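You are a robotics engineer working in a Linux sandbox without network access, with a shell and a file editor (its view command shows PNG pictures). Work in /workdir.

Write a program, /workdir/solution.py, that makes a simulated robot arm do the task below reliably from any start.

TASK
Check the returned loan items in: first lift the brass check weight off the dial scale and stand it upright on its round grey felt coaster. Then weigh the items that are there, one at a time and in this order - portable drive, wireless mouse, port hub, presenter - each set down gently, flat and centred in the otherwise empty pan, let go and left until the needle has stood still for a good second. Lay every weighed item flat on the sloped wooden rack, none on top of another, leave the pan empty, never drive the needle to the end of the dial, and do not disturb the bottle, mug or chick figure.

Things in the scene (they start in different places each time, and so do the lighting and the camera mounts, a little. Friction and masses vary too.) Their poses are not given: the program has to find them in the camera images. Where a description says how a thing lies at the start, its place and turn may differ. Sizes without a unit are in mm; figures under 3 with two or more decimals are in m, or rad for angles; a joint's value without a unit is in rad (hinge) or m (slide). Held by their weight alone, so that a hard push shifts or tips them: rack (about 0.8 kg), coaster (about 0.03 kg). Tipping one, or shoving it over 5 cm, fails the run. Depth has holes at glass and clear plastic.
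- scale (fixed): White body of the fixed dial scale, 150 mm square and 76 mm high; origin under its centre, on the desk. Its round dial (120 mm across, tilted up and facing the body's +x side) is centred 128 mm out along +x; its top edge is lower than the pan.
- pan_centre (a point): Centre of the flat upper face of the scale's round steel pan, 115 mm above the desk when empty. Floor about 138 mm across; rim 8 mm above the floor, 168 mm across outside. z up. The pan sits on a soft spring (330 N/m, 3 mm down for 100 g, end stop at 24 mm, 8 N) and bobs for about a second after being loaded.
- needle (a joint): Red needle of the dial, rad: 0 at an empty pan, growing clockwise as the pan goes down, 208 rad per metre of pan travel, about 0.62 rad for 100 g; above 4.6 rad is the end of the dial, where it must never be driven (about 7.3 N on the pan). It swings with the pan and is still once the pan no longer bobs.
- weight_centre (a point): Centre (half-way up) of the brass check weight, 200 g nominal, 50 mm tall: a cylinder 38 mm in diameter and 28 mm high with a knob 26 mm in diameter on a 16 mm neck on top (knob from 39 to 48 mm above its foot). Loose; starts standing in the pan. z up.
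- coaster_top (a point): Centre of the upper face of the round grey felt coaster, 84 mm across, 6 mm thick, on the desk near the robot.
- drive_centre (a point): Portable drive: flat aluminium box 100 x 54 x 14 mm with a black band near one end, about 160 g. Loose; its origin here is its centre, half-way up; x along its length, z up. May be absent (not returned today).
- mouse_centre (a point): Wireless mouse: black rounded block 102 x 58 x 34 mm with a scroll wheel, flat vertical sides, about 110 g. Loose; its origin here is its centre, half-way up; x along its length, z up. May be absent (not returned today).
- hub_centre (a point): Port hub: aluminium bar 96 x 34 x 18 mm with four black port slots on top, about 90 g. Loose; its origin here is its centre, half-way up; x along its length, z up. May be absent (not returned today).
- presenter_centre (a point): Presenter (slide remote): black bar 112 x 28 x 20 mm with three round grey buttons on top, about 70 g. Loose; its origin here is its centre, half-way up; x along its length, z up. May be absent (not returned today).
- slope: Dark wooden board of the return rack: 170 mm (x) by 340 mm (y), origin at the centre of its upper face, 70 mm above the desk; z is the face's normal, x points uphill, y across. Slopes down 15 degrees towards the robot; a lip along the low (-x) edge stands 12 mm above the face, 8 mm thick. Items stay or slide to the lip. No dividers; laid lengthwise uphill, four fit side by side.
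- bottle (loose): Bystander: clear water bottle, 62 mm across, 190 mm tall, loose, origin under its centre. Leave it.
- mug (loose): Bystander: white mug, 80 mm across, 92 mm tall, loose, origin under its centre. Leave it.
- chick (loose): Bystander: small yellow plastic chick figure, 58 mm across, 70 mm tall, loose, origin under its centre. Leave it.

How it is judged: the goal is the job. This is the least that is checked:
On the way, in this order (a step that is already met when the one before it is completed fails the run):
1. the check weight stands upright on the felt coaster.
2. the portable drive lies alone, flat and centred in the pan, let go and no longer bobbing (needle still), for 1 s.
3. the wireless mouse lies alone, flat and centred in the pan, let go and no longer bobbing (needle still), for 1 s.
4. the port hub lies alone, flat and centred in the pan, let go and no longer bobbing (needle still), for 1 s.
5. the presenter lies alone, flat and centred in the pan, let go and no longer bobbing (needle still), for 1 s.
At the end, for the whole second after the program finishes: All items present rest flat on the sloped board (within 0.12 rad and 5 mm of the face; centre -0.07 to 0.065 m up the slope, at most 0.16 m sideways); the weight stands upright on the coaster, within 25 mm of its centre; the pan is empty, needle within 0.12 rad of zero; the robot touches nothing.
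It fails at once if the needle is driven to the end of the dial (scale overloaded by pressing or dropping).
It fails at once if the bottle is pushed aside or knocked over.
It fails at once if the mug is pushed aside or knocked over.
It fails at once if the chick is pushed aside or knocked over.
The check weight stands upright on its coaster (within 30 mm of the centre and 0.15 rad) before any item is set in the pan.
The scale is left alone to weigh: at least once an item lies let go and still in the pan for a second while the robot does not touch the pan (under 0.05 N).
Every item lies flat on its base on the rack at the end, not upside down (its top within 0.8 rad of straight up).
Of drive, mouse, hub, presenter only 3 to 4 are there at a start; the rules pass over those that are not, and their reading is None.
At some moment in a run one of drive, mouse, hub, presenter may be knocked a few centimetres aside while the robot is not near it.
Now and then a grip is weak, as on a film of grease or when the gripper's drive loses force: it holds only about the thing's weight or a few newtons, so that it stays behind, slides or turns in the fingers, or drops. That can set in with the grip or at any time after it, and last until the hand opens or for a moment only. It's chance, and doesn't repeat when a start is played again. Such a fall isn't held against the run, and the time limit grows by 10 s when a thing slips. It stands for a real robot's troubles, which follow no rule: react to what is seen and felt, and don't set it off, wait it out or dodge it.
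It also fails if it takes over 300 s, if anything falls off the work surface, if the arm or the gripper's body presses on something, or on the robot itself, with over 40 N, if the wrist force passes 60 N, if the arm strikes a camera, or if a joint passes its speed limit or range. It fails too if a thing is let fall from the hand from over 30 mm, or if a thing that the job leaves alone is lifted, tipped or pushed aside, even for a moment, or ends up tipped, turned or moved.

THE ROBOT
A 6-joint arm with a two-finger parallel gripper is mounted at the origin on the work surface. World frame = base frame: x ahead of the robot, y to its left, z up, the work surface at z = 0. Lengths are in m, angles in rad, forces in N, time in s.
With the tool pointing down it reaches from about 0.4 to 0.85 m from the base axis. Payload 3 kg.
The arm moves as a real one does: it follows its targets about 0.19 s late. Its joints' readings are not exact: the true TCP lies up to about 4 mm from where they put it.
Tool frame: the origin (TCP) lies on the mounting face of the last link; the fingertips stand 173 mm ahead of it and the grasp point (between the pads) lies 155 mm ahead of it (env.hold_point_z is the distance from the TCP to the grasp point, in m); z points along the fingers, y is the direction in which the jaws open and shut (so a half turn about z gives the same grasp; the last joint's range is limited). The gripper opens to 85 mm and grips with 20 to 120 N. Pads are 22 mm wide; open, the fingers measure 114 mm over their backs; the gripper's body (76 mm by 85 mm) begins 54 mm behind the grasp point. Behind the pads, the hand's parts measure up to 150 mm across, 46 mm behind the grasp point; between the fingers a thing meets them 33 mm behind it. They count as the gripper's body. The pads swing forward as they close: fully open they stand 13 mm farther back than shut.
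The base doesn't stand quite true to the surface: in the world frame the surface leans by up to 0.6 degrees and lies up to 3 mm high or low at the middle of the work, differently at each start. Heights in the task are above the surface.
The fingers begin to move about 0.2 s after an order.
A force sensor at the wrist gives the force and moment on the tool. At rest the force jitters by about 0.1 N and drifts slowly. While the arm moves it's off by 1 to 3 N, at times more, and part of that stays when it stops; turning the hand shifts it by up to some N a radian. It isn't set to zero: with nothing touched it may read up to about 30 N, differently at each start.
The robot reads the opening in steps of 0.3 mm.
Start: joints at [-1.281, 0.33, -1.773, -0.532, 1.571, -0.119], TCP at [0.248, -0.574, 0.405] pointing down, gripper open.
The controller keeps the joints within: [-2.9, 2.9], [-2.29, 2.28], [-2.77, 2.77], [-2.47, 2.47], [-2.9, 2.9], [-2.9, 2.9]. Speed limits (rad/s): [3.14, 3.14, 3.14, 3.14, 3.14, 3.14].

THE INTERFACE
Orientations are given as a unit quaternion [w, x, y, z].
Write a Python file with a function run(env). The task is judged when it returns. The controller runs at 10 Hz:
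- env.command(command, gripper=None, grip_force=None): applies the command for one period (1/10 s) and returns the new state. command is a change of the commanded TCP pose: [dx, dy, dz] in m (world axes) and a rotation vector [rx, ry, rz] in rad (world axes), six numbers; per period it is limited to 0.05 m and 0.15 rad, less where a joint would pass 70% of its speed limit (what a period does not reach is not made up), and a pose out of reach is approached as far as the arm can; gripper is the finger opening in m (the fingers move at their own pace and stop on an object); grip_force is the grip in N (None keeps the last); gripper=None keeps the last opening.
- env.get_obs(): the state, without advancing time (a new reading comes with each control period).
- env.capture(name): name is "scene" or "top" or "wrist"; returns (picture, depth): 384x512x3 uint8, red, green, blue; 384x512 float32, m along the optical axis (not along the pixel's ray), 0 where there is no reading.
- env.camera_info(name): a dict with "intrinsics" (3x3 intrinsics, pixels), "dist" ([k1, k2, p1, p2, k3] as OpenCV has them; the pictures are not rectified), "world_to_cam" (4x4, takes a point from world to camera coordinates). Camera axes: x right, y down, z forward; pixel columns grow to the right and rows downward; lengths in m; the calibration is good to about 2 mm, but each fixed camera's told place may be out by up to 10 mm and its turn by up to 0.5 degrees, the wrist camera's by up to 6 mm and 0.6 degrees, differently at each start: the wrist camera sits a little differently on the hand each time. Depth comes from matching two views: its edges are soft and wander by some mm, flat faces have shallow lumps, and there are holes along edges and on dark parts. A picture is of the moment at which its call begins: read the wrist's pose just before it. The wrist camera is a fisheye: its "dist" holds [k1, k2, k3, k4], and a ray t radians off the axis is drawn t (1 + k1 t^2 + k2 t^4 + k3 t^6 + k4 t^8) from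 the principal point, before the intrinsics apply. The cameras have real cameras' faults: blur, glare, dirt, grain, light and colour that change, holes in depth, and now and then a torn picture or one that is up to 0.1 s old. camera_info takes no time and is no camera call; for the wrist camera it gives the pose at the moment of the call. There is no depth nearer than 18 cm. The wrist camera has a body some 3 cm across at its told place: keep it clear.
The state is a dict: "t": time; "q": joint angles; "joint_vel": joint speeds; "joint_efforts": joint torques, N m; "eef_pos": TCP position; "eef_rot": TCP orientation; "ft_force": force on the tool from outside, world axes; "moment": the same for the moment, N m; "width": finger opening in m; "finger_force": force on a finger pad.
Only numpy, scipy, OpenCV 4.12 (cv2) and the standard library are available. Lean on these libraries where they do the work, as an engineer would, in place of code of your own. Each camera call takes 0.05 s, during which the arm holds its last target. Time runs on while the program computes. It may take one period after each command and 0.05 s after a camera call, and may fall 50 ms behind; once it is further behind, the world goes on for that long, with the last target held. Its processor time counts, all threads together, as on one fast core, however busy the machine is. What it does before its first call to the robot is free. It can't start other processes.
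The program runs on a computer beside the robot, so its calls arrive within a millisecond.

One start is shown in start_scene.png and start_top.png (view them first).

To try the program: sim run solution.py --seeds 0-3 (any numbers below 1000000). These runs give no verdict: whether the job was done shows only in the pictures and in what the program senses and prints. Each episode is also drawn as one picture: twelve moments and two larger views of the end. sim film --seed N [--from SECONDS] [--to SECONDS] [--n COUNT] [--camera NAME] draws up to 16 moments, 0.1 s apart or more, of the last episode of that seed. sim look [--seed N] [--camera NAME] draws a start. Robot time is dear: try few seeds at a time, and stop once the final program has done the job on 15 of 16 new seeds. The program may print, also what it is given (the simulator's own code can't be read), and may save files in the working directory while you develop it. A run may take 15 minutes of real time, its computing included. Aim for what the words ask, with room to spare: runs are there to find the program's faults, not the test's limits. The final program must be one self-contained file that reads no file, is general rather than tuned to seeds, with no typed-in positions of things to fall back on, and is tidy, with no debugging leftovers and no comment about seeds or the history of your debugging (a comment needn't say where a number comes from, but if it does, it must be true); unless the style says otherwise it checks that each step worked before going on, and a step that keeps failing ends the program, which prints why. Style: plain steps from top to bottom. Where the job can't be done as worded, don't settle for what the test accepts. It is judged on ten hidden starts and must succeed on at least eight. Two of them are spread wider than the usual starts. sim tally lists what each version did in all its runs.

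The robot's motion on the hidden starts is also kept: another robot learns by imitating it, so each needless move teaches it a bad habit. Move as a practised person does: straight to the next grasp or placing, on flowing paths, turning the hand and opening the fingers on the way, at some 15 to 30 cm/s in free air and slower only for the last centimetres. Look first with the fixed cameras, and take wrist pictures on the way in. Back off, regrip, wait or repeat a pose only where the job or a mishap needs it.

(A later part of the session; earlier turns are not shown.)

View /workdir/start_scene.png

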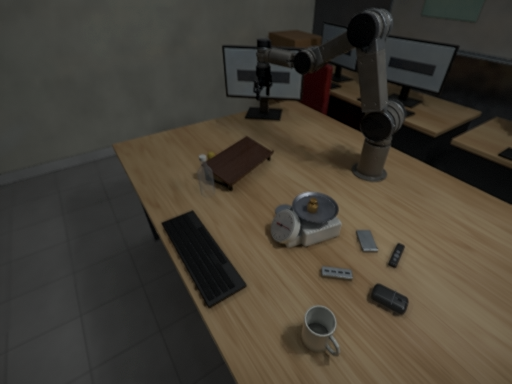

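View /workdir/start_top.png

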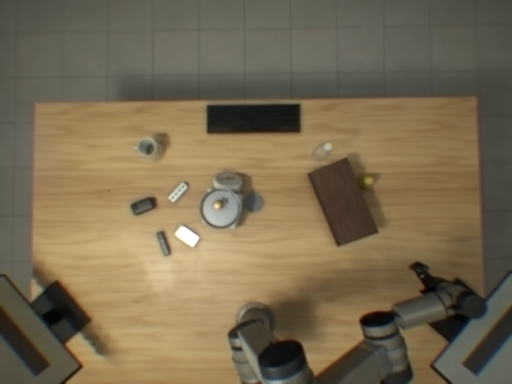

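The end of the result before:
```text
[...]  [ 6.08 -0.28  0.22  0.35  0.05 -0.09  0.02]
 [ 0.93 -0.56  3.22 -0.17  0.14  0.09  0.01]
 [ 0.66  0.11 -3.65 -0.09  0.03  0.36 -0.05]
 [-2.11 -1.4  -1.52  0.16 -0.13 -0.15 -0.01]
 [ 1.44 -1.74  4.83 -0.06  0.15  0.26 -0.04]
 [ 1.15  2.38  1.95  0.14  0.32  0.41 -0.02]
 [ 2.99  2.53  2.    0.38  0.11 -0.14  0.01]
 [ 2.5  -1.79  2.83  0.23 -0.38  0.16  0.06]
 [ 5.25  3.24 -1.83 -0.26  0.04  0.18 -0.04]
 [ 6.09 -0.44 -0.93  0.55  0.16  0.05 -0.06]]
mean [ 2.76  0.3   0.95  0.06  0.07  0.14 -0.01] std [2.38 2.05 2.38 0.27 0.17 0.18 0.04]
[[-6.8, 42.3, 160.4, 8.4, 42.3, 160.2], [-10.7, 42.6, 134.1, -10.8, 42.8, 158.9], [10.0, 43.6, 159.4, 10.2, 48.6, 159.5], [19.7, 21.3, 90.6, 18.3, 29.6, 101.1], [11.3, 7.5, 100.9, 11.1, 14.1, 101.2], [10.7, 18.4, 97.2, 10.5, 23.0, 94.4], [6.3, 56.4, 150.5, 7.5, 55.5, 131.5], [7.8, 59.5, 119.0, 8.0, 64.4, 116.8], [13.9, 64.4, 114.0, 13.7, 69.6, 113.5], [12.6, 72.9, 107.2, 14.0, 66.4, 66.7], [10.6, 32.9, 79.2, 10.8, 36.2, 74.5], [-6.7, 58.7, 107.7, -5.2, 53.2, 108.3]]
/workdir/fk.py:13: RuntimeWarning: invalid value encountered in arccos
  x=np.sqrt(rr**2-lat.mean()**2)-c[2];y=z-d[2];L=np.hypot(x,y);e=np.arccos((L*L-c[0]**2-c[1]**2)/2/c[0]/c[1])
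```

```bash
cd /workdir; cat > solution.py <<'E'
"""Check in the returned loan items: check weight to its coaster, then weigh and shelve each item.

Frames are 4x4 matrices in the robot's base frame, z up. A thing's frame lies under its centre,
x along its length. The hand's frame lies between the shut fingertips, x towards the wrist camera,
y along the jaws and z back up the fingers. Lengths are in m, angles in rad.
"""
from collections import deque, namedtuple
from itertools import product

import cv2
import numpy as np
from scipy import ndimage
from scipy.optimize import least_squares
from scipy.spatial.transform import Rotation

cv2.setNumThreads(1)

# A shape is a rounded rectangle whose outline shows between the heights `foot` and `height`.
Shape = namedtuple("Shape", "length width corner foot height")
PAN = Shape(0.168, 0.168, 0.084, 0.090, 0.110)
PAN_FLOOR = Shape(0.134, 0.134, 0.067, 0.0, 0.0)
COASTER = Shape(0.084, 0.084, 0.042, 0.0, 0.006)
BOARD = Shape(0.170, 0.340, 0.002, -0.020, 0.0)
KNOB = Shape(0.026, 0.026, 0.013, 0.030, 0.048)

# `tips` is how high above the thing's base the fingertips take hold.
Kind = namedtuple("Kind", "name shape mass tips black")
WEIGHT = Kind("check weight", Shape(0.038, 0.038, 0.019, 0.0, 0.050), 0.200, 0.008, False)
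ITEMS = (Kind("drive", Shape(0.100, 0.054, 0.003, 0.0, 0.014), 0.160, 0.003, False),
         Kind("mouse", Shape(0.102, 0.058, 0.012, 0.0, 0.034), 0.110, 0.006, True),
         Kind("hub", Shape(0.096, 0.034, 0.003, 0.0, 0.018), 0.090, 0.004, False),
         Kind("presenter", Shape(0.112, 0.028, 0.005, 0.0, 0.020), 0.070, 0.004, True))

PAN_HEIGHT = 0.115
PAN_SAG = 9.81 / 330        # m per kg
LIP_X = -0.077              # inner face of the rack's lip
BOTTLE_RADIUS = 0.031

PERIOD = 0.1
FAST, NEAR, SLOW = 0.27, 0.13, 0.045    # m/s in free air, close to things, for the last bit
TURN_RATE = 1.2             # rad/s
MAX_TWIST = 2.55            # hand's turn from the outward direction that the last joint allows
MIN_REACH = 0.39
MAX_OPENING = 0.085
GRIP_FORCE = 25.0
TRIES = 5

HAND_TO_TOOL = np.array([[1, 0, 0, 0], [0, -1, 0, 0], [0, 0, -1, 0.173], [0, 0, 0, 1.0]])

# Straight edges of the open hand's outline as the wrist camera sees it: two ends each, in mm in
# the tool frame, for the +y half. The other half is the mirror image.
HAND_EDGES = 1e-3 * np.array([
    [-6.8, 42.3, 157.9, 8.4, 42.3, 157.7], [-10.7, 42.6, 131.6, -10.8, 42.8, 156.4],
    [10.0, 43.6, 156.9, 10.2, 48.6, 157.0], [19.7, 21.3, 88.1, 18.3, 29.6, 98.6],
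    [11.3, 7.5, 98.4, 11.1, 14.1, 98.7], [10.7, 18.4, 94.7, 10.5, 23.0, 91.9],
    [6.3, 56.4, 148.0, 7.5, 55.5, 129.0], [7.8, 59.5, 116.5, 8.0, 64.4, 114.3],
    [13.9, 64.4, 111.5, 13.7, 69.6, 111.0], [12.6, 72.9, 104.7, 14.0, 66.4, 64.2],
    [10.6, 32.9, 76.7, 10.8, 36.2, 72.0], [-6.7, 58.7, 105.2, -5.2, 53.2, 105.8],
]).reshape(-1, 2, 3)


class Failure(Exception):
    """A step that cannot be done; it ends the program."""


# ---------------------------------------------------------------- geometry

def frame(x=0.0, y=0.0, z=0.0, yaw=0.0, tilt=(0.0, 0.0)):
    pose = np.eye(4)
    turn = Rotation.from_rotvec([tilt[0], tilt[1], 0]) * Rotation.from_rotvec([0, 0, yaw])
    pose[:3, :3] = turn.as_matrix()
    pose[:3, 3] = x, y, z
    return pose


def coords(pose):
    """The numbers x, y, z, yaw, tilt x, tilt y of a frame; yaw is taken about the outward direction."""
    up = pose[:3, 2]
    tilt = np.array([-up[1], up[0], 0]) / np.sinc(np.arccos(min(up[2], 1.0)) / np.pi)
    ahead = Rotation.from_rotvec(-tilt).apply(pose[:3, 0])
    outward = np.arctan2(pose[1, 3], pose[0, 3])
    yaw = outward + wrap(np.arctan2(ahead[1], ahead[0]) - outward)
    return np.r_[pose[:3, 3], yaw, tilt[:2]]


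def wrap(angle):
    return (angle + np.pi) % (2 * np.pi) - np.pi


def yaw_of(pose):
    return coords(pose)[3]


def inv(pose):
    return np.linalg.inv(pose)


def apply(pose, points):
    return points @ pose[:3, :3].T + pose[:3, 3]


def local(pose, points):
    return (points - pose[:3, 3]) @ pose[:3, :3]


def distance(a, b):
    """Horizontal distance between two frames."""
    return np.linalg.norm(a[:2, 3] - b[:2, 3])


def outside(shape, points, x=0.0, y=0.0, yaw=0.0):
    """How far points lie outside the shape's outline (negative inside)."""
    dx, dy = points[..., 0] - x, points[..., 1] - y
    u = abs(dx * np.cos(yaw) + dy * np.sin(yaw)) - shape.length / 2 + shape.corner
    v = abs(dy * np.cos(yaw) - dx * np.sin(yaw)) - shape.width / 2 + shape.corner
    return np.hypot(np.maximum(u, 0), np.maximum(v, 0)) + np.minimum(np.maximum(u, v), 0) - shape.corner


def top_points(shape, pose, height, step=0.006):
    """Points that cover the shape's upper face."""
    xs, ys = (np.linspace(-s / 2, s / 2, int(s / step) + 2) for s in (shape.length, shape.width))
    points = np.stack(np.meshgrid(xs, ys, [height]), -1).reshape(-1, 3)
    return apply(pose, points[outside(shape, points) < 0.002])


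def fit_plane(points, band):
    """Frame of the plane through most of the points, above the origin and not turned."""
    design = np.c_[points[:, :2], np.ones(len(points))]
    near = np.ones(len(points), bool)
    for _ in range(4):
        a, b, c = np.linalg.lstsq(design[near], points[near, 2], rcond=None)[0]
        off = abs(design @ [a, b, c] - points[:, 2])
        near = off < max(band, np.median(off))
    return frame(z=c, tilt=np.array([b, -a]) * np.sinc(np.arctan(np.hypot(a, b)) / np.pi)
                 / np.sqrt(1 + a * a + b * b) if a or b else (0, 0))


def rasterise(xy, values, corner, size, cell):
    """Mean value and number of points in each cell of a square grid, indexed [x, y]."""
    index = np.floor((xy - corner) / cell).astype(int)
    inside = ((index >= 0) & (index < size)).all(1)
    flat = index[inside, 0] * size + index[inside, 1]
    count = np.bincount(flat, minlength=size * size).reshape(size, size)
    total = np.bincount(flat, values[inside], size * size).reshape(size, size)
    return (total / np.maximum(count, 1)).astype(np.float32), count


def cell_centres(corner, size, cell):
    return corner + (np.mgrid[:size, :size].transpose(1, 2, 0) + 0.5) * cell


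# ---------------------------------------------------------------- the arm

class Arm:
    """Runs along a route of straight legs; a moving average rounds the corners and the starts."""

    def __init__(self, env):
        self.env = env
        self.state = env.get_obs()
        self.opening = MAX_OPENING
        self.force = GRIP_FORCE
        self.rest_here()

    def tool(self):
        pose = np.eye(4)
        pose[:3, :3] = Rotation.from_quat(self.state["eef_rot"], scalar_first=True).as_matrix()
        pose[:3, 3] = self.state["eef_pos"]
        return pose

    def hand(self):
        return self.tool() @ inv(HAND_TO_TOOL)

    def rest_here(self):
        """Take the measured pose as the commanded one; the arm must be at rest."""
        self.sent = self.tool()
        self.halt()

    def halt(self):
        """Stop at once, where the hand is now."""
        self.lead = coords(self.hand())
        self.recent = deque([self.lead] * 4, maxlen=4)
        self.route = []

    def go(self, *legs):
        """Replace the route by legs of (hand frame, speed)."""
        self.route = [(coords(pose), speed) for pose, speed in legs]

    def lead_frame(self):
        return frame(*self.lead[:4], self.lead[4:])

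    def moving(self):
        return bool(self.route) or not np.array_equal(self.recent[0], self.lead)

    def step(self):
        time_left = PERIOD
        while self.route and time_left > 0:
            goal, speed = self.route[0]
            gap = goal - self.lead
            need = max(np.linalg.norm(gap[:3]) / speed, np.linalg.norm(gap[3:]) / TURN_RATE)
            self.lead = self.route.pop(0)[0] if need <= time_left else self.lead + gap * time_left / need
            time_left -= need
        self.recent.append(self.lead)
        mean = np.mean(self.recent, 0)
        target = frame(*mean[:4], mean[4:]) @ HAND_TO_TOOL
        shift = target[:3, 3] - self.sent[:3, 3]
        turn = Rotation.from_matrix(target[:3, :3] @ self.sent[:3, :3].T).as_rotvec()
        self.sent = target
        self.state = self.env.command(np.r_[shift, turn], self.opening, self.force)

    def run(self, until=lambda: False):
        """Follow the route to its end; True if `until` came true first."""
        while self.moving():
            self.step()
            if until():
                return True
        return False

    def wait(self, periods):
        for _ in range(periods):
            self.step()


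def tips_back(opening):
    """How much farther back than when shut the fingertips stand."""
    return np.interp(opening, [0.015, 0.030, 0.045, 0.058, 0.070, 0.085],
                     [0.0, 0.0007, 0.0024, 0.0048, 0.0078, 0.013])


def hand_boxes(opening):
    """The hand as boxes open to the top: centre x, half x, half y and underside of each."""
    back = tips_back(opening)
    return np.array([[0, 0.011, opening / 2 + 0.008, 0.0],              # pads
                     [0, 0.011, opening / 2 + 0.015, back + 0.008],     # backs of the fingers
                     [0, 0.019, opening / 2 + 0.033, back + 0.040],     # knuckles
                     [0, 0.019, opening / 8 + 0.065, 0.066],            # outer links
                     [0, 0.038, 0.043, 0.072],                          # body
                     [0.070, 0.030, 0.020, 0.122]])                     # camera


def clearance(hand, boxes, obstacles):
    """Least gap between the obstacles and the boxes, as the hand comes in along its fingers."""
    p = local(hand, obstacles)[:, None]
    gaps = np.stack([abs(p[..., 0] - boxes[:, 0]) - boxes[:, 1], abs(p[..., 1]) - boxes[:, 2],
                     boxes[:, 3] - p[..., 2]])
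    return (np.linalg.norm(np.maximum(gaps, 0), axis=0) + np.minimum(gaps.max(0), 0)).min(initial=1.0)


def choose(options, obstacles, wanted):
    """Of (cost, hand frame, boxes, ...) the cheapest that keeps the wanted gap, or nearly so."""
    best, best_cost, best_gap = None, np.inf, None
    for option in sorted(options, key=lambda o: o[0]):
        cost, hand, boxes = option[:3]
        if cost >= best_cost:
            break
        tcp = (hand @ HAND_TO_TOOL)[:2, 3]
        if abs(yaw_of(hand) - np.arctan2(tcp[1], tcp[0])) > MAX_TWIST:
            continue
        near = obstacles[np.linalg.norm(obstacles[:, :2] - hand[:2, 3], axis=1) < 0.16]
        gap = clearance(hand, boxes, near)
        cost += 400 * max(wanted - gap, 0) + 300 * max(MIN_REACH - np.linalg.norm(tcp), 0)
        if cost < best_cost:
            best, best_cost, best_gap = option, cost, gap
    return best, best_gap


def path(start, goal, boxes, obstacles, lift, drop):
    """Legs that lift the hand, carry it low over the obstacles and end `drop` or more over the goal."""
    a, b = coords(start @ frame(z=lift)), coords(goal @ frame(z=drop))
    way = np.linspace(a, b, max(int(np.linalg.norm(b[:2] - a[:2]) / 0.025), 1) + 1)
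    reach = np.linalg.norm(way[:, :2], axis=1)
    way[:, :2] *= (np.maximum(reach, min(MIN_REACH + 0.03, reach[0], reach[-1])) / reach)[:, None]
    for place in way:
        near = obstacles[(abs(obstacles[:, :2] - place[:2]) < 0.16).all(1)]
        p = local(frame(place[0], place[1], 0, place[3]), near)[:, None]
        under = (abs(p[..., 0] - boxes[:, 0]) < boxes[:, 1] + 0.025) & (abs(p[..., 1]) < boxes[:, 2] + 0.025)
        place[2] = max(place[2], (p[..., 2] - boxes[:, 3] + 0.030)[under].max(initial=0))
    for i, j in product(range(len(way)), repeat=2):     # bridge the dips
        way[i:j + 1, 2] = np.maximum(way[i:j + 1, 2], np.linspace(way[i, 2], way[j, 2], max(j + 1 - i, 0)))
    over = goal @ frame(z=(way[-1, 2] - goal[2, 3]) / goal[2, 2])
    legs = [(frame(*place[:4], place[4:]), FAST) for place in way[:-1]] + [(over, FAST)]
    legs[0] = legs[0][0], (NEAR + FAST) / 2
    return legs


# ---------------------------------------------------------------- the cameras

# Points in the base frame with their colours, the camera's place and the softness of depth edges.
View = namedtuple("View", "points colours eye blur")
Match = namedtuple("Match", "pose misfit seen rise")


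class Cameras:
    def __init__(self, env, arm):
        self.env, self.arm = env, arm
        self.correction = {"top": np.eye(4), "scene": np.eye(4)}
        info = env.camera_info("wrist")
        self.lens = info["intrinsics"], np.asarray(info["dist"], float)
        self.mount = inv(arm.tool()) @ inv(info["world_to_cam"])
        pixels = np.mgrid[:384:2, :512:2][::-1].reshape(2, -1).T.astype(float)
        rays = cv2.fisheye.undistortPoints(pixels[None], *self.lens)[0]
        self.wrist_rays = np.c_[rays, np.ones(len(rays))]
        self.wrist_field = np.linalg.norm(pixels - self.lens[0][:2, 2], axis=1) < self.lens[0][0, 0]
        self.fixed_rays = {}
        pixels = np.mgrid[:384, :512][::-1].reshape(2, -1).T.astype(float)
        for name in self.correction:
            info = env.camera_info(name)
            rays = cv2.undistortPoints(pixels[None], info["intrinsics"], np.asarray(info["dist"], float))
            self.fixed_rays[name] = np.c_[rays.reshape(-1, 2), np.ones(len(pixels))]

    def fixed(self, name, count=1):
        """The mean of some pictures from a fixed camera, cut to the space the hand works in."""
        shots = [self.env.capture(name) for _ in range(count)]
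        readings = sum((depth > 0).astype(int) for _, depth in shots).ravel()
        depth = sum(depth for _, depth in shots).ravel() / np.maximum(readings, 1)
        colours = sum(picture.astype(np.float32) for picture, _ in shots).reshape(-1, 3) / count
        camera = self.correction[name] @ inv(self.env.camera_info(name)["world_to_cam"])
        points = apply(camera, self.fixed_rays[name] * depth[:, None])
        reach = np.hypot(points[:, 0], points[:, 1])
        too_high = ndimage.binary_dilation(((points[:, 2] > 0.23) & (depth > 0)).reshape(384, 512), iterations=3)
        keep = (depth > 0) & ~too_high.ravel() & (points[:, 2] > -0.04)
        keep &= (points[:, 0] > 0.08) & (reach > 0.22) & (reach < 1.0)
        return View(points[keep], colours[keep], camera[:3, 3], 0.003)

    def wrist(self):
        self.arm.state = self.env.get_obs()
        camera = self.arm.tool() @ self.mount
        picture, depth = self.env.capture("wrist")
        depth = depth[::2, ::2].ravel()
        keep = (depth > 0) & self.wrist_field
        points = apply(camera, self.wrist_rays[keep] * depth[keep, None])
        return View(points, picture[::2, ::2].reshape(-1, 3)[keep], camera[:3, 3], 0.0012)

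    def calibrate_wrist(self):
        """Find how the wrist camera really sits, from the outline of the open hand in its picture."""
        grey = cv2.GaussianBlur(self.env.capture("wrist")[0].astype(np.float32).mean(2), (0, 0), 0.8)
        half = np.linspace(HAND_EDGES[:, 0], HAND_EDGES[:, 1], 5, axis=1)
        edges = np.concatenate([half, half * [1, -1, 1]])

        def mount(error):
            pose = self.mount.copy()
            pose[:3, :3] = Rotation.from_rotvec(error[3:]).as_matrix() @ pose[:3, :3]
            pose[:3, 3] += error[:3]
            return pose

        def project(points):
            return cv2.fisheye.distortPoints((points[..., :2] / points[..., 2:]).reshape(1, -1, 2),
                                             *self.lens).reshape(*points.shape[:-1], 2)

        def sample(image, pixels):
            return ndimage.map_coordinates(image, [pixels[..., 1], pixels[..., 0]], order=1, mode="nearest")

        along = np.gradient(project(local(self.mount, edges)), axis=1)
        outward = along[..., ::-1] * [1, -1] / np.linalg.norm(along, axis=-1, keepdims=True)
        outward[len(half):] *= -1
        edges, outward = edges.reshape(-1, 3), outward.reshape(-1, 2)

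        shifts = 1e-3 * np.mgrid[-7.5:8:1.5, -7.5:8:1.5, -9:7:1.5].reshape(3, -1).T
        pixels = project(local(self.mount, edges[::2] - shifts[:, None]))
        soft = cv2.GaussianBlur(np.sqrt(grey), (0, 0), 1.5)
        contrast = sample(soft, pixels + 1.5 * outward[::2]) - sample(soft, pixels - 1.5 * outward[::2])
        error = np.r_[shifts[contrast.sum(1).argmax()], 0, 0, 0]
        for span in (4.0, 2.5):
            pixels = project(local(mount(error), edges))
            steps = np.arange(-span, span + 0.1, 0.25)
            line = pixels[:, None] + outward[:, None] * steps[:, None]
            slope = sample(grey, line + outward[:, None]) - sample(grey, line - outward[:, None])
            peak = slope.max(1)
            weights = np.maximum(slope - 0.6 * peak[:, None], 0) + 1e-9
            weights *= abs(steps - steps[slope.argmax(1), None]) < 1.6
            found = pixels + outward * ((weights * steps).sum(1) / weights.sum(1))[:, None]
            trust = np.clip(peak / np.percentile(peak, 70), 0, 1)

            def residuals(e):
                off = ((project(local(mount(e), edges)) - found) * outward).sum(1)
                return np.r_[off * trust / 0.3, e[:3] / 0.004, e[3:] / 0.006]

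            error = least_squares(residuals, error, loss="cauchy", f_scale=1.4, x_scale=1e-3, max_nfev=10).x
        if np.median(abs(residuals(error))) > 1.5:
            return False
        self.mount = mount(error)
        return True


def level(view, surface, region, tilt=True):
    """The surface's frame moved onto the lowest broad face seen in the region round its origin."""
    p = local(surface, view.points)
    p = p[abs(p[:, 2]) < 0.025]
    p = p[outside(region, p) < 0]
    counts, edges = np.histogram(p[:, 2], 25, (-0.025, 0.025))
    counts = np.convolve(counts, [1, 1, 1], "same")
    if counts.max() < 80:
        return None
    z = edges[np.argmax(counts > 0.3 * counts.max())] + 0.001
    for _ in range(3):
        face = p[abs(p[:, 2] - z) < 0.004]
        z = np.median(face[:, 2])
    if tilt and np.linalg.eigvalsh(np.cov(face[:, :2].T))[0] > 0.02 ** 2:
        return surface @ fit_plane(face, 0.002)
    return surface @ frame(z=z)


def find(view, guess, shape, reach, turn=np.pi / 2, others=()):
    """Fit a shape that lies on the plane of `guess`, within `reach` and `turn` of it."""
    cell, rim = 0.005, 0.012
    radius = np.hypot(shape.length, shape.width) / 2 + rim
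    span = reach + radius
    p, eye = local(guess, view.points), local(guess, view.eye)
    p = p[(abs(p[:, :2]) < span + 0.04).all(1) & (p[:, 2] < shape.height + 0.016)]
    for other_shape, pose in others:
        p = p[(outside(other_shape, local(inv(guess) @ pose, p)) > 0.004) | (p[:, 2] < 0.004)]
    # Each ray is drawn where it crosses the shape's upper part, which takes out the parallax.
    cross = 0.25 * shape.foot + 0.75 * shape.height
    xy = eye[:2] + (p[:, :2] - eye[:2]) * ((cross - eye[2]) / (p[:, 2] - eye[2]))[:, None]
    fill = np.clip((p[:, 2] - shape.foot) / (shape.height - shape.foot), 0, 1)

    size = 2 * int(span / cell) + 1
    corner = np.full(2, -size * cell / 2)
    centres = cell_centres(corner, size, cell)
    grid, count = rasterise(xy, 2 * fill - 1, corner, size, cell)
    in_reach = np.linalg.norm(centres, axis=-1) <= reach + cell
    stencil = cell * (np.mgrid[:2 * int(radius / cell) + 1, :2 * int(radius / cell) + 1].T - int(radius / cell))
    turns = np.linspace(-turn, turn, int(turn / 0.087) + 1) if shape.length != shape.width else [0.0]
    best = -np.inf
    for yaw in turns:
        gap = outside(shape, stencil, yaw=yaw).T
        inner, ring = gap < 0, (gap > 0.002) & (gap < rim)
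        kernel = (inner / inner.sum() - ring / ring.sum()).astype(np.float32)
        score = np.where(in_reach, cv2.filter2D(grid, -1, kernel, borderType=cv2.BORDER_CONSTANT), -9)
        if score.max() > best:
            best, start = score.max(), np.r_[centres.reshape(-1, 2)[score.argmax()], yaw]

    edge = abs(outside(shape, xy, *start)) < rim
    edge_xy, edge_fill = xy[edge], fill[edge]

    def model(points, place):
        return 0.5 - 0.5 * np.tanh(outside(shape, points, *place) / (2 * view.blur))

    place = least_squares(lambda q: np.r_[model(edge_xy, q) - edge_fill, (q - start) / [0.01, 0.01, 0.2]],
                          start, x_scale=[1, 1, 20], ftol=1e-3, max_nfev=12).x
    gap = outside(shape, xy, *place)
    near, core = gap < rim * 0.75, gap < -min(0.008, shape.width / 4)
    if core.sum() < 3:
        return Match(guess, 1.0, 0.0, 0.0)
    misfit = np.sqrt(np.mean((model(xy[near], place) - fill[near]) ** 2))
    seen = (count[outside(shape, centres, *place) < 0] > 0).mean()
    return Match(guess @ frame(place[0], place[1], 0, place[2]), misfit, seen, np.median(p[core, 2]) - shape.height)
E
cat > off1.py <<'E'
import pickle,time,numpy as np,solution as S
np.set_printoptions(precision=4,suppress=True,linewidth=200)
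class Fake:
    def __init__(s,d): s.d=d;s.n={}
    def get_obs(s): return s.d['obs']
    def camera_info(s,c): return s.d[c+'_info']
    def capture(s,c):
        s.n[c]=s.n.get(c,-1)+1;return s.d[c][s.n[c]%len(s.d[c])]
def load(i):
    env=Fake(pickle.load(open(f'data/start{i}.pkl','rb')));arm=S.Arm(env);return env,arm,S.Cameras(env,arm)
if __name__=='__main__':
  for i in range(12):
    t=time.time();env,arm,cam=load(i);t1=time.time();m=cam.mount.copy();ok=cam.calibrate_wrist()
    print(ok,(cam.mount-m)[:3,3]*1000,np.degrees(S.Rotation.from_matrix(cam.mount[:3,:3]@m[:3,:3].T).as_rotvec()),t1-t,time.time()-t1)
E
OMP_NUM_THREADS=1 python3 off1.py
```

```text
True [ 4.5483 -2.3428  0.1402] [-0.3455  0.1362  0.2827] 0.41852378845214844 0.04301595687866211
True [ 3.6698  3.8876 -0.8938] [-0.1365  0.2075  0.2284] 0.5516693592071533 0.05622673034667969
True [ 6.0632 -0.2906 -2.2767] [ 0.3488  0.0534 -0.0859] 0.304410457611084 0.05929756164550781
True [ 0.9036 -0.5804  0.726 ] [-0.1663  0.1559  0.0841] 0.2398381233215332 0.0365142822265625
True [ 0.6801  0.1562 -6.1486] [-0.0846  0.0361  0.3809] 0.412522554397583 0.05844569206237793
True [-2.1152 -1.4244 -4.0033] [ 0.1654 -0.1258 -0.1646] 0.24288368225097656 0.04725027084350586
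True [ 1.4412 -1.7556  2.3514] [-0.0687  0.153   0.2522] 0.21811509132385254 0.04117393493652344
True [ 1.1427  2.4044 -0.5436] [0.1443 0.3236 0.4146] 0.13929486274719238 0.05486869812011719
True [ 2.966   2.5338 -0.5012] [ 0.3792  0.1288 -0.1328] 0.1699516773223877 0.027431964874267578
True [ 2.4563 -1.7953  0.3063] [ 0.2274 -0.3523  0.1575] 0.13092947006225586 0.04480457305908203
True [ 5.285   3.2289 -4.2825] [-0.2572  0.0222  0.1756] 0.1735837459564209 0.05069470405578613
True [ 6.1503 -0.4086 -3.4036] [0.5617 0.1471 0.055 ] 0.19455862045288086 0.054636478424072266
```

```bash
cd /workdir; python3 - <<'E'
s=open('solution.py').read()
s=s.replace('''def coords(pose):''','''def tilt_of(up):
    """The level rotation vector that takes z to the direction `up`."""
    up = up / np.linalg.norm(up)
    return np.array([-up[1], up[0]]) / np.sinc(np.arccos(min(up[2], 1.0)) / np.pi)


def coords(pose):''')
s=s.replace('''    up = pose[:3, 2]
    tilt = np.array([-up[1], up[0], 0]) / np.sinc(np.arccos(min(up[2], 1.0)) / np.pi)
    ahead = Rotation.from_rotvec(-tilt).apply(pose[:3, 0])''','''    tilt = tilt_of(pose[:3, 2])
    ahead = Rotation.from_rotvec(np.r_[-tilt, 0]).apply(pose[:3, 0])''').replace("yaw, tilt[:2]]","yaw, tilt]")
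s=s.replace('''    return frame(z=c, tilt=np.array([b, -a]) * np.sinc(np.arctan(np.hypot(a, b)) / np.pi)
                 / np.sqrt(1 + a * a + b * b) if a or b else (0, 0))''','''    return frame(z=c, tilt=tilt_of(np.array([-a, -b, 1])))''')
s+='''

# ---------------------------------------------------------------- the first look

MAP = np.array([0.0, -0.8]), 268, 0.006     # corner, size and cell of the desk's height map


def height_map(view):
    """Heights over the desk, with cells that have no point filled from their neighbours."""
    heights, count = rasterise(view.points[:, :2], view.points[:, 2], *MAP)
    weight = cv2.blur((count > 0).astype(np.float32), (3, 3))
    return np.where(count > 0, heights, cv2.blur(heights, (3, 3)) / np.maximum(weight, 0.01)), weight > 0.01


def peak(score):
    return cell_centres(*MAP).reshape(-1, 2)[score.argmax()]


def disc_mean(image, radius):
    n = 2 * round(radius / MAP[2]) + 1
    kernel = cv2.getStructuringElement(cv2.MORPH_ELLIPSE, (n, n)).astype(np.float32)
    return cv2.filter2D(image.astype(np.float32), -1, kernel / kernel.sum())


def find_pan(view):
    heights, _ = height_map(view)
    guess = frame(*peak(disc_mean(abs(heights - 0.13) < 0.035, 0.08)))
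    match = find(view, guess, PAN, 0.03)
    if match.misfit > 0.3:
        raise Failure("the scale's pan is not to be seen")
    return match.pose


def find_rack(view):
    """The board is the largest patch that slopes by about 15 degrees at the right height."""
    heights, _ = height_map(view)
    slope = np.hypot(*np.gradient(cv2.GaussianBlur(heights, (0, 0), 1.5), MAP[2]))
    labels, _ = ndimage.label((abs(heights - 0.07) < 0.03) & (abs(slope - 0.27) < 0.15))
    patch = labels == 1 + np.bincount(labels.ravel(), minlength=2)[1:].argmax()
    if patch.sum() * MAP[2] ** 2 < 0.008:
        raise Failure("the rack is not to be seen")
    xy = cell_centres(*MAP)[patch]
    face = frame(*xy.mean(0)) @ fit_plane(np.c_[xy - xy.mean(0), heights[patch]], 0.003)
    match = find(view, face @ frame(yaw=np.arctan2(-face[1, 2], -face[0, 2])), BOARD, 0.08, 0.1)
    if match.misfit > 0.3:
        raise Failure("the rack's outline does not fit")
    return level(view, match.pose, BOARD)


def find_items(view):
    """Every fit of an item to a small low patch on the desk, as (cost, kind, pose)."""
    heights, known = height_map(view)
    broad = ndimage.grey_opening(((heights > 0.009) | ~known).astype(np.uint8), 17) > 0
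    low = ndimage.binary_opening((heights > 0.009) & (heights < 0.042) & ~broad, np.ones((3, 3)))
    score, fits = disc_mean(low, 0.04), []
    desk_brightness = cv2.medianBlur(np.uint8(rasterise(view.points[:, :2], view.colours.mean(1), *MAP)[0]), 31)
    for _ in range(9):
        if score.max() < 0.15:
            break
        spot = peak(score)
        score[np.linalg.norm(cell_centres(*MAP) - spot, axis=-1) < 0.065] = 0
        near = np.linalg.norm(view.points[:, :2] - spot, axis=1) < 0.15
        patch = View(view.points[near], view.colours[near], view.eye, view.blur)
        for kind in ITEMS:
            match = find(patch, frame(*spot), kind.shape, 0.035)
            if match.seen < 0.3:
                continue
            top = outside(kind.shape, local(match.pose, patch.points)) < -0.004
            shade = np.median(patch.colours[top].mean(1)) / max(desk_brightness[tuple(((spot - MAP[0]) // MAP[2]).astype(int))], 1)
            fits.append((match, kind, shade))
    return fits


def find_coaster(view, others):
    """A disc that stands a little over the desk and is greyer than the wood round it."""
    heights, known = height_map(view)
    red, _, blue = view.colours.T
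    grey = rasterise(view.points[:, :2], (blue - red) / (blue + red + 20), *MAP)
    free = ndimage.binary_erosion(known & (heights < 0.011), iterations=2) & (grey[1] > 0)
    for shape, pose in others:
        free &= outside(shape, cell_centres(*MAP), *pose[:2, 3], yaw_of(pose)) > 0.01
    score = 0
    inner, outer = disc_mean(free, 0.036), disc_mean(free, 0.066)
    for image, full in ((heights, 0.006), (grey[0], 0.25)):
        contrast = (disc_mean(image * free, 0.036) / np.maximum(inner, 0.3)
                    - disc_mean(image * free, 0.066) / np.maximum(outer, 0.1))
        score = score + np.minimum(contrast / full, 1)
    return score * (inner > 0.4)
'''
open('solution.py','w').write(s)
E
cat > off2.py <<'E'
from off1 import *
import cv2
ims=[]
for i in range(12):
    env,arm,cam=load(i)
    row=[]
    for c in('top','scene'):
        t=time.time()
        v=cam.fixed(c,3);d=S.fit_plane(v.points[abs(v.points[:,2])<.03][::9],.004)
        v=v._replace(points=S.local(d,v.points),eye=S.local(d,v.eye))
        try:pan=S.find_pan(v);rack=S.find_rack(v)
        except S.Failure as e: print(i,c,e);continue
        print(i,c,'pan',pan[:2,3],'rack',S.coords(rack),np.degrees(np.arccos(rack[2,2])))
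        fits=S.find_items(v)
        for m,k,sh in sorted(fits,key=lambda f:f[0].misfit):
            if m.misfit<.26 and (c=='top' or i<3): print('    %-9s %s mis %.3f seen %.2f rise %5.1f shade %.2f'%(k.name,m.pose[:2,3],m.misfit,m.seen,m.rise*1000,sh))
        sc=S.find_coaster(v,[]);p=S.peak(sc);mx=sc.max();sc2=sc*(np.linalg.norm(S.cell_centres(*S.MAP)-p,axis=-1)>.06)
        print('    coaster',p,mx,sc2.max(),S.peak(sc2),time.time()-t)
E
OMP_NUM_THREADS=1 python3 off2.py
```

```text
0 top pan [0.5053 0.0851] rack [ 0.5741 -0.2717  0.0679 -1.1713 -0.238  -0.0983] 14.753312081121269
    presenter [0.3872 0.2141] mis 0.102 seen 1.00 rise  -0.9 shade 0.57
    hub       [0.321  0.2981] mis 0.110 seen 1.00 rise   1.6 shade 1.49
    drive     [0.4812 0.4589] mis 0.126 seen 1.00 rise   0.1 shade 1.36
    mouse     [0.5088 0.2478] mis 0.141 seen 1.00 rise   0.2 shade 0.64
    mouse     [0.509  0.2482] mis 0.142 seen 1.00 rise   0.2 shade 0.62
    drive     [0.4839 0.4554] mis 0.163 seen 1.00 rise   0.0 shade 1.41
    hub       [0.3873 0.2141] mis 0.170 seen 1.00 rise   1.0 shade 0.56
    presenter [0.3208 0.2979] mis 0.214 seen 1.00 rise  -0.6 shade 1.49
    drive     [0.4759 0.4668] mis 0.236 seen 1.00 rise  -0.2 shade 1.36
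    coaster [ 0.543 -0.053] 0.78108895 0.40075082 [0.927 0.211] 2.3585119247436523
0 scene pan [0.4798 0.0749] rack [ 0.5607 -0.27    0.068  -1.1654 -0.2415 -0.1071] 15.135217263571379
    mouse     [0.4973 0.2497] mis 0.114 seen 1.00 rise  -3.0 shade 0.37
    drive     [0.4686 0.459 ] mis 0.114 seen 1.00 rise  -0.8 shade 1.16
    presenter [0.3764 0.2122] mis 0.126 seen 0.90 rise  -1.1 shade 0.42
    mouse     [0.4989 0.2529] mis 0.137 seen 1.00 rise  -3.1 shade 0.35
    drive     [0.4701 0.4568] mis 0.137 seen 1.00 rise  -0.8 shade 1.19
    presenter [0.3799 0.2176] mis 0.151 seen 0.91 rise  -1.4 shade 0.43
    hub       [0.3085 0.2963] mis 0.154 seen 0.94 rise   0.2 shade 0.90
    presenter [0.309  0.2964] mis 0.194 seen 0.94 rise  -2.0 shade 0.89
    mouse     [0.4932 0.2425] mis 0.199 seen 1.00 rise  -3.0 shade 0.50
    hub       [0.3815 0.221 ] mis 0.213 seen 0.90 rise   0.2 shade 0.42
    hub       [0.3794 0.2176] mis 0.231 seen 0.91 rise   0.3 shade 0.39
    coaster [ 0.531 -0.053] 1.0341579 0.47306192 [ 0.225 -0.539] 2.1271204948425293
1 top pan [0.5719 0.1444] rack [ 0.5357 -0.2465  0.0682 -1.0606 -0.2211 -0.1244] 14.535997022630156
    mouse     [0.477  0.5163] mis 0.093 seen 1.00 rise  -0.6 shade 0.41
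    mouse     [0.4777 0.5159] mis 0.095 seen 1.00 rise  -0.6 shade 0.43
    hub       [0.5887 0.3731] mis 0.114 seen 1.00 rise  -0.4 shade 0.88
    presenter [0.4133 0.3139] mis 0.141 seen 1.00 rise  -1.8 shade 0.47
    presenter [0.4126 0.3145] mis 0.146 seen 1.00 rise  -1.6 shade 0.43
    hub       [0.4136 0.3142] mis 0.161 seen 1.00 rise   0.7 shade 0.48
    hub       [0.4074 0.3153] mis 0.192 seen 1.00 rise   0.4 shade 0.44
    presenter [0.589  0.3733] mis 0.193 seen 1.00 rise  -2.4 shade 0.85
    mouse     [0.4705 0.52  ] mis 0.195 seen 1.00 rise  -0.6 shade 0.39
    coaster [0.429 0.043] 0.94167626 0.3362608 [0.615 0.265] 1.4352443218231201
1 scene pan [0.5698 0.1186] rack [ 0.5439 -0.2634  0.0681 -1.0638 -0.2295 -0.1272] 15.03317154440371
    presenter [0.426  0.3004] mis 0.085 seen 0.99 rise  -0.6 shade 0.53
    mouse     [0.4876 0.5039] mis 0.096 seen 1.00 rise   0.3 shade 0.56
    mouse     [0.4888 0.5036] mis 0.100 seen 1.00 rise   0.2 shade 0.58
    presenter [0.429 0.3  ] mis 0.106 seen 0.99 rise  -0.6 shade 0.57
    hub       [0.5971 0.3613] mis 0.158 seen 1.00 rise   0.3 shade 1.16
    mouse     [0.4819 0.5064] mis 0.169 seen 1.00 rise   0.3 shade 0.56
    hub       [0.5984 0.3645] mis 0.177 seen 1.00 rise   0.2 shade 1.15
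    hub       [0.4332 0.2985] mis 0.183 seen 0.98 rise   1.0 shade 0.56
    hub       [0.4249 0.2999] mis 0.195 seen 0.98 rise   1.2 shade 0.53
    presenter [0.5972 0.3609] mis 0.247 seen 1.00 rise  -1.8 shade 1.11
    presenter [0.5969 0.3581] mis 0.255 seen 1.00 rise  -1.8 shade 1.11
    drive     [0.5952 0.3602] mis 0.258 seen 1.00 rise   3.5 shade 1.02
    drive     [0.5952 0.3595] mis 0.259 seen 1.00 rise   3.6 shade 1.01
    coaster [ 0.849 -0.191] 0.39896622 0.39488417 [ 0.687 -0.581] 1.9518885612487793
2 top pan [ 0.5858 -0.0667] rack [ 0.5968 -0.3601  0.0677 -1.1921 -0.2333 -0.0915] 14.360331646837384
    presenter [0.4279 0.1755] mis 0.110 seen 1.00 rise   0.9 shade 0.36
    presenter [0.4281 0.1722] mis 0.128 seen 1.00 rise   0.9 shade 0.38
    mouse     [0.3435 0.3126] mis 0.137 seen 1.00 rise  -1.5 shade 0.30
    hub       [0.5787 0.2471] mis 0.137 seen 1.00 rise  -0.2 shade 1.47
    mouse     [0.3432 0.3131] mis 0.138 seen 1.00 rise  -1.5 shade 0.30
    mouse     [0.3422 0.3154] mis 0.156 seen 1.00 rise  -1.5 shade 0.29
    hub       [0.5773 0.2419] mis 0.182 seen 1.00 rise  -0.3 shade 1.47
    hub       [0.4282 0.1769] mis 0.220 seen 1.00 rise   2.9 shade 0.37
    hub       [0.4282 0.1662] mis 0.234 seen 1.00 rise   2.8 shade 0.38
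    presenter [0.5782 0.2458] mis 0.245 seen 1.00 rise  -2.4 shade 1.42
    drive     [0.5782 0.2482] mis 0.247 seen 1.00 rise   2.6 shade 1.34
    drive     [0.578  0.2505] mis 0.251 seen 1.00 rise   2.6 shade 1.39
    presenter [0.5785 0.2492] mis 0.254 seen 1.00 rise  -2.7 shade 1.46
    coaster [0.543 0.109] 0.97736466 0.5134138 [ 0.873 -0.209] 2.1147968769073486
2 scene pan [ 0.563 -0.072] rack [ 0.5839 -0.354   0.0688 -1.1978 -0.2357 -0.0905] 14.464967192313237
    presenter [0.4164 0.1842] mis 0.115 seen 0.87 rise  -1.5 shade 0.35
    hub       [0.5669 0.2574] mis 0.128 seen 1.00 rise  -0.7 shade 1.15
    hub       [0.567  0.2572] mis 0.128 seen 0.92 rise  -0.7 shade 1.12
    mouse     [0.3333 0.3236] mis 0.152 seen 0.94 rise  -1.8 shade 0.37
    presenter [0.568  0.2577] mis 0.204 seen 0.93 rise  -2.8 shade 1.05
    presenter [0.5677 0.2572] mis 0.204 seen 1.00 rise  -2.8 shade 1.07
    drive     [ 0.7047 -0.2832] mis 0.205 seen 0.39 rise   1.1 shade 0.97
    hub       [0.4154 0.1853] mis 0.214 seen 0.86 rise   0.3 shade 0.37
    mouse     [0.3334 0.3193] mis 0.229 seen 0.93 rise  -1.8 shade 0.36
    hub       [ 0.7115 -0.273 ] mis 0.241 seen 0.57 rise   1.4 shade 0.96
    drive     [0.6451 0.3352] mis 0.255 seen 0.40 rise   3.6 shade 1.07
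    drive     [0.3313 0.3227] mis 0.258 seen 0.58 rise  11.7 shade 0.35
    coaster [0.531 0.121] 1.2188439 0.349739 [ 0.687 -0.551] 2.2082066535949707
3 top pan [0.5002 0.0265] rack [ 0.516  -0.435   0.0689 -1.1674 -0.2308 -0.1009] 14.434722755059823
    mouse     [0.6446 0.2362] mis 0.073 seen 1.00 rise  -0.3 shade 0.47
    presenter [0.4004 0.4056] mis 0.113 seen 1.00 rise  -0.3 shade 0.39
    mouse     [0.6464 0.2327] mis 0.122 seen 1.00 rise  -0.2 shade 0.46
    hub       [0.4783 0.1841] mis 0.130 seen 1.00 rise   0.4 shade 1.05
    presenter [0.3981 0.4078] mis 0.131 seen 1.00 rise  -0.3 shade 0.42
    drive     [0.2934 0.3132] mis 0.138 seen 1.00 rise  -1.0 shade 1.02
    mouse     [0.6423 0.2413] mis 0.153 seen 1.00 rise  -0.5 shade 0.47
    hub       [0.4002 0.406 ] mis 0.186 seen 1.00 rise   1.5 shade 0.42
    drive     [0.2872 0.311 ] mis 0.196 seen 1.00 rise  -1.0 shade 1.00
    hub       [0.3935 0.4127] mis 0.215 seen 1.00 rise   0.6 shade 0.45
    presenter [0.4794 0.1811] mis 0.230 seen 1.00 rise  -1.9 shade 0.99
    hub       [0.2917 0.3152] mis 0.245 seen 1.00 rise  -4.3 shade 1.03
    coaster [ 0.549 -0.125] 0.86124456 0.3370167 [0.819 0.007] 1.7381515502929688
3 scene pan [0.492  0.0227] rack [ 0.5202 -0.4254  0.069  -1.1692 -0.2337 -0.1026] 14.621772072867424
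    coaster [ 0.549 -0.119] 0.9874077 0.3392417 [ 0.693 -0.119] 1.564434289932251
4 top pan [0.5796 0.0896] rack [ 0.4418 -0.214   0.0679 -1.1747 -0.2348 -0.0957] 14.528471227764841
    mouse     [0.4936 0.4966] mis 0.101 seen 1.00 rise  -2.0 shade 0.32
    hub       [0.3782 0.4358] mis 0.119 seen 1.00 rise  -0.2 shade 0.93
    presenter [0.5854 0.3701] mis 0.123 seen 1.00 rise   0.4 shade 0.38
    mouse     [0.4968 0.4968] mis 0.130 seen 1.00 rise  -1.9 shade 0.33
    drive     [0.3359 0.2668] mis 0.159 seen 1.00 rise   0.1 shade 1.15
    drive     [0.3354 0.2645] mis 0.167 seen 1.00 rise   0.1 shade 1.18
    presenter [0.3783 0.4345] mis 0.212 seen 1.00 rise  -2.4 shade 0.90
    hub       [0.5882 0.3725] mis 0.221 seen 1.00 rise   2.4 shade 0.41
    coaster [0.411 0.085] 1.2168632 0.3829787 [ 0.453 -0.563] 2.5799007415771484
4 scene pan [0.5709 0.0817] rack [ 0.4478 -0.2186  0.0685 -1.1583 -0.2223 -0.1017] 14.007020766580666
    coaster [0.405 0.085] 0.997104 0.4836971 [0.309 0.235] 2.9108777046203613
5 top pan [ 0.5187 -0.0011] rack [ 0.5701 -0.3387  0.0682 -1.192  -0.2373 -0.0922] 14.58578048723874
    mouse     [0.4181 0.4101] mis 0.098 seen 1.00 rise  -0.4 shade 0.65
    hub       [0.555  0.3806] mis 0.109 seen 1.00 rise  -0.7 shade 1.24
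    mouse     [0.4201 0.4092] mis 0.111 seen 1.00 rise  -0.4 shade 0.65
    presenter [0.2968 0.3271] mis 0.118 seen 1.00 rise  -0.4 shade 0.70
    drive     [0.4745 0.2758] mis 0.155 seen 1.00 rise  -0.7 shade 1.27
    presenter [0.555  0.3791] mis 0.205 seen 1.00 rise  -2.7 shade 1.24
    drive     [0.4784 0.2802] mis 0.212 seen 1.00 rise  -0.9 shade 1.27
    hub       [0.2939 0.3303] mis 0.218 seen 1.00 rise   1.4 shade 0.70
    hub       [0.554  0.3706] mis 0.238 seen 1.00 rise  -0.6 shade 1.27
    presenter [0.5543 0.3708] mis 0.249 seen 1.00 rise  -2.7 shade 1.27
    coaster [0.441 0.151] 1.1964403 0.2927419 [ 0.837 -0.503] 1.989194393157959
5 scene pan [ 0.511 -0.018] rack [ 0.5754 -0.3483  0.0682 -1.198  -0.2323 -0.1013] 14.519345701037619
    coaster [0.447 0.145] 1.0872104 0.4492169 [ 0.639 -0.563] 1.7795329093933105
6 top pan [ 0.5556 -0.0087] rack [ 0.5153 -0.3296  0.068  -1.1335 -0.2292 -0.1085] 14.527268567737819
    presenter [0.482  0.5072] mis 0.088 seen 1.00 rise   1.2 shade 0.42
    presenter [0.4828 0.5057] mis 0.096 seen 1.00 rise   1.1 shade 0.41
    mouse     [0.278  0.3127] mis 0.101 seen 1.00 rise   0.2 shade 0.34
    mouse     [0.2804 0.3129] mis 0.118 seen 1.00 rise   0.1 shade 0.34
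    drive     [0.4696 0.1933] mis 0.137 seen 1.00 rise   0.2 shade 1.09
    mouse     [0.2743 0.3119] mis 0.139 seen 1.00 rise   0.0 shade 0.34
    hub       [0.6309 0.2957] mis 0.139 seen 1.00 rise   1.8 shade 0.99
    hub       [0.482 0.508] mis 0.202 seen 1.00 rise   2.9 shade 0.44
    hub       [0.4849 0.5016] mis 0.211 seen 1.00 rise   2.5 shade 0.43
    presenter [0.6311 0.295 ] mis 0.243 seen 1.00 rise  -0.6 shade 0.96
    drive     [0.6303 0.2956] mis 0.249 seen 1.00 rise   3.8 shade 0.95
    coaster [ 0.423 -0.089] 0.98017216 0.36787182 [ 0.447 -0.797] 1.8290328979492188
6 scene pan [ 0.5561 -0.013 ] rack [ 0.5288 -0.3261  0.0688 -1.1312 -0.2263 -0.105 ] 14.296244073172241
    coaster [ 0.723 -0.563] 0.44692987 0.43280149 [ 0.297 -0.731] 2.0350208282470703
7 top pan [ 0.6023 -0.0301] rack [ 0.509  -0.3426  0.0679 -1.0421 -0.2227 -0.1299] 14.772714693229103
    presenter [0.5832 0.418 ] mis 0.104 seen 1.00 rise   0.4 shade 0.44
    presenter [0.5838 0.4203] mis 0.114 seen 1.00 rise   0.4 shade 0.44
    mouse     [0.6032 0.2881] mis 0.120 seen 1.00 rise  -2.3 shade 0.37
    mouse     [0.6029 0.2877] mis 0.121 seen 1.00 rise  -2.3 shade 0.36
    hub       [0.3753 0.2092] mis 0.125 seen 1.00 rise  -1.4 shade 1.17
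    drive     [0.456  0.1292] mis 0.155 seen 1.00 rise  -0.9 shade 1.30
    mouse     [0.6072 0.289 ] mis 0.159 seen 1.00 rise  -2.3 shade 0.35
    drive     [0.4602 0.1309] mis 0.193 seen 1.00 rise  -0.9 shade 1.28
    hub       [0.5849 0.4237] mis 0.197 seen 1.00 rise   2.3 shade 0.45
    hub       [0.5838 0.4202] mis 0.203 seen 1.00 rise   2.4 shade 0.45
    coaster [ 0.417 -0.047] 1.1651406 0.2984438 [0.339 0.211] 1.997152328491211
7 scene pan [ 0.5858 -0.0331] rack [ 0.4987 -0.3357  0.0692 -1.0355 -0.2273 -0.1217] 14.770569363677213
    coaster [ 0.411 -0.035] 1.0873394 0.47070053 [ 0.201 -0.641] 2.1442229747772217
8 top pan [ 0.5944 -0.0226] rack [ 0.4202 -0.3917  0.068  -1.1862 -0.2353 -0.0973] 14.589702004796223
    presenter [0.3916 0.1695] mis 0.110 seen 1.00 rise  -0.8 shade 0.31
    hub       [0.2823 0.3411] mis 0.115 seen 1.00 rise  -0.8 shade 1.05
    drive     [0.494  0.5087] mis 0.124 seen 1.00 rise   0.3 shade 1.72
    presenter [0.283  0.3394] mis 0.200 seen 1.00 rise  -2.9 shade 0.99
    hub       [0.3859 0.1681] mis 0.240 seen 1.00 rise   0.6 shade 0.34
    coaster [0.411 0.079] 1.1024802 0.33049226 [ 0.309 -0.575] 1.9496874809265137
8 scene pan [ 0.5895 -0.0325] rack [ 0.4267 -0.3888  0.0684 -1.2222 -0.2485 -0.0862] 15.06931398018743
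    coaster [0.423 0.079] 0.8249246 0.43096012 [ 0.213 -0.071] 1.7930958271026611
9 top pan [ 0.5317 -0.0812] rack [ 0.5333 -0.3985  0.068  -1.0208 -0.216  -0.1286] 14.404421582226203
    mouse     [0.4482 0.286 ] mis 0.115 seen 1.00 rise  -1.3 shade 0.64
    mouse     [0.4484 0.2857] mis 0.115 seen 1.00 rise  -1.2 shade 0.65
    presenter [0.3936 0.182 ] mis 0.130 seen 1.00 rise  -0.3 shade 0.59
    hub       [0.4498 0.4795] mis 0.135 seen 1.00 rise  -0.1 shade 1.04
    mouse     [0.4448 0.2872] mis 0.142 seen 1.00 rise  -1.3 shade 0.61
    hub       [0.3932 0.1806] mis 0.167 seen 1.00 rise   1.6 shade 0.61
    hub       [0.3961 0.1892] mis 0.224 seen 1.00 rise   1.1 shade 0.62
    presenter [0.4497 0.4787] mis 0.231 seen 1.00 rise  -2.3 shade 1.04
    coaster [0.489 0.097] 0.89007235 0.32961726 [ 0.627 -0.689] 2.1390905380249023
9 scene pan [ 0.5042 -0.0932] rack [ 0.5192 -0.4006  0.0685 -1.0155 -0.2266 -0.1393] 15.242681040619436
    coaster [0.477 0.097] 1.2995466 0.4733089 [ 0.585 -0.797] 2.1682610511779785
10 top pan [ 0.4919 -0.1139] rack [ 0.4951 -0.3757  0.0684 -1.1625 -0.2351 -0.1038] 14.723371682720511
    mouse     [0.5213 0.4217] mis 0.083 seen 1.00 rise   0.4 shade 0.40
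    mouse     [0.5237 0.4208] mis 0.105 seen 1.00 rise   0.3 shade 0.41
    hub       [0.3589 0.2902] mis 0.106 seen 1.00 rise  -0.2 shade 1.29
    presenter [0.5926 0.2374] mis 0.121 seen 1.00 rise  -0.6 shade 0.49
    drive     [0.4325 0.1559] mis 0.131 seen 1.00 rise   0.9 shade 1.30
    presenter [0.5918 0.2345] mis 0.138 seen 1.00 rise  -0.6 shade 0.49
    drive     [0.4363 0.1577] mis 0.169 seen 1.00 rise   0.9 shade 1.38
    mouse     [0.5147 0.4238] mis 0.189 seen 1.00 rise   0.5 shade 0.37
    hub       [0.592  0.2355] mis 0.202 seen 1.00 rise   1.2 shade 0.51
    hub       [0.5901 0.2284] mis 0.205 seen 1.00 rise   1.4 shade 0.51
    presenter [0.3592 0.2878] mis 0.214 seen 1.00 rise  -2.6 shade 1.28
    coaster [0.513 0.061] 0.9525753 0.36175245 [0.369 0.331] 1.9811229705810547
10 scene pan [ 0.4811 -0.1211] rack [ 0.498  -0.3718  0.0686 -1.1675 -0.2258 -0.0994] 14.135287946350882
    coaster [0.519 0.061] 1.2626832 0.3994364 [ 0.357 -0.773] 2.118281602859497
11 top pan [ 0.5022 -0.101 ] rack [ 0.3594 -0.3906  0.0683 -1.17   -0.2357 -0.0979] 14.623094472183745
    hub       [0.3696 0.3339] mis 0.107 seen 1.00 rise  -0.1 shade 1.00
    mouse     [0.4637 0.2657] mis 0.109 seen 1.00 rise  -1.0 shade 0.59
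    presenter [0.3872 0.4837] mis 0.111 seen 1.00 rise  -0.4 shade 0.61
    mouse     [0.4615 0.264 ] mis 0.137 seen 1.00 rise  -1.0 shade 0.58
    mouse     [0.4659 0.2688] mis 0.145 seen 1.00 rise  -1.0 shade 0.54
    presenter [0.3833 0.4875] mis 0.148 seen 1.00 rise  -0.4 shade 0.61
    drive     [0.5581 0.3444] mis 0.151 seen 1.00 rise  -0.4 shade 1.04
    presenter [0.3703 0.3338] mis 0.219 seen 1.00 rise  -2.2 shade 0.99
    hub       [0.3801 0.4907] mis 0.221 seen 1.00 rise   1.1 shade 0.63
    hub       [0.3894 0.4819] mis 0.223 seen 1.00 rise   1.0 shade 0.64
    coaster [0.489 0.043] 0.75410604 0.32193297 [ 0.615 -0.797] 2.0070860385894775
11 scene pan [ 0.5047 -0.1155] rack [ 0.3723 -0.3934  0.0681 -1.1666 -0.2232 -0.0933] 13.859105901988986
    coaster [0.507 0.043] 1.0842838 0.31408748 [ 0.927 -0.215] 1.9994421005249023
```

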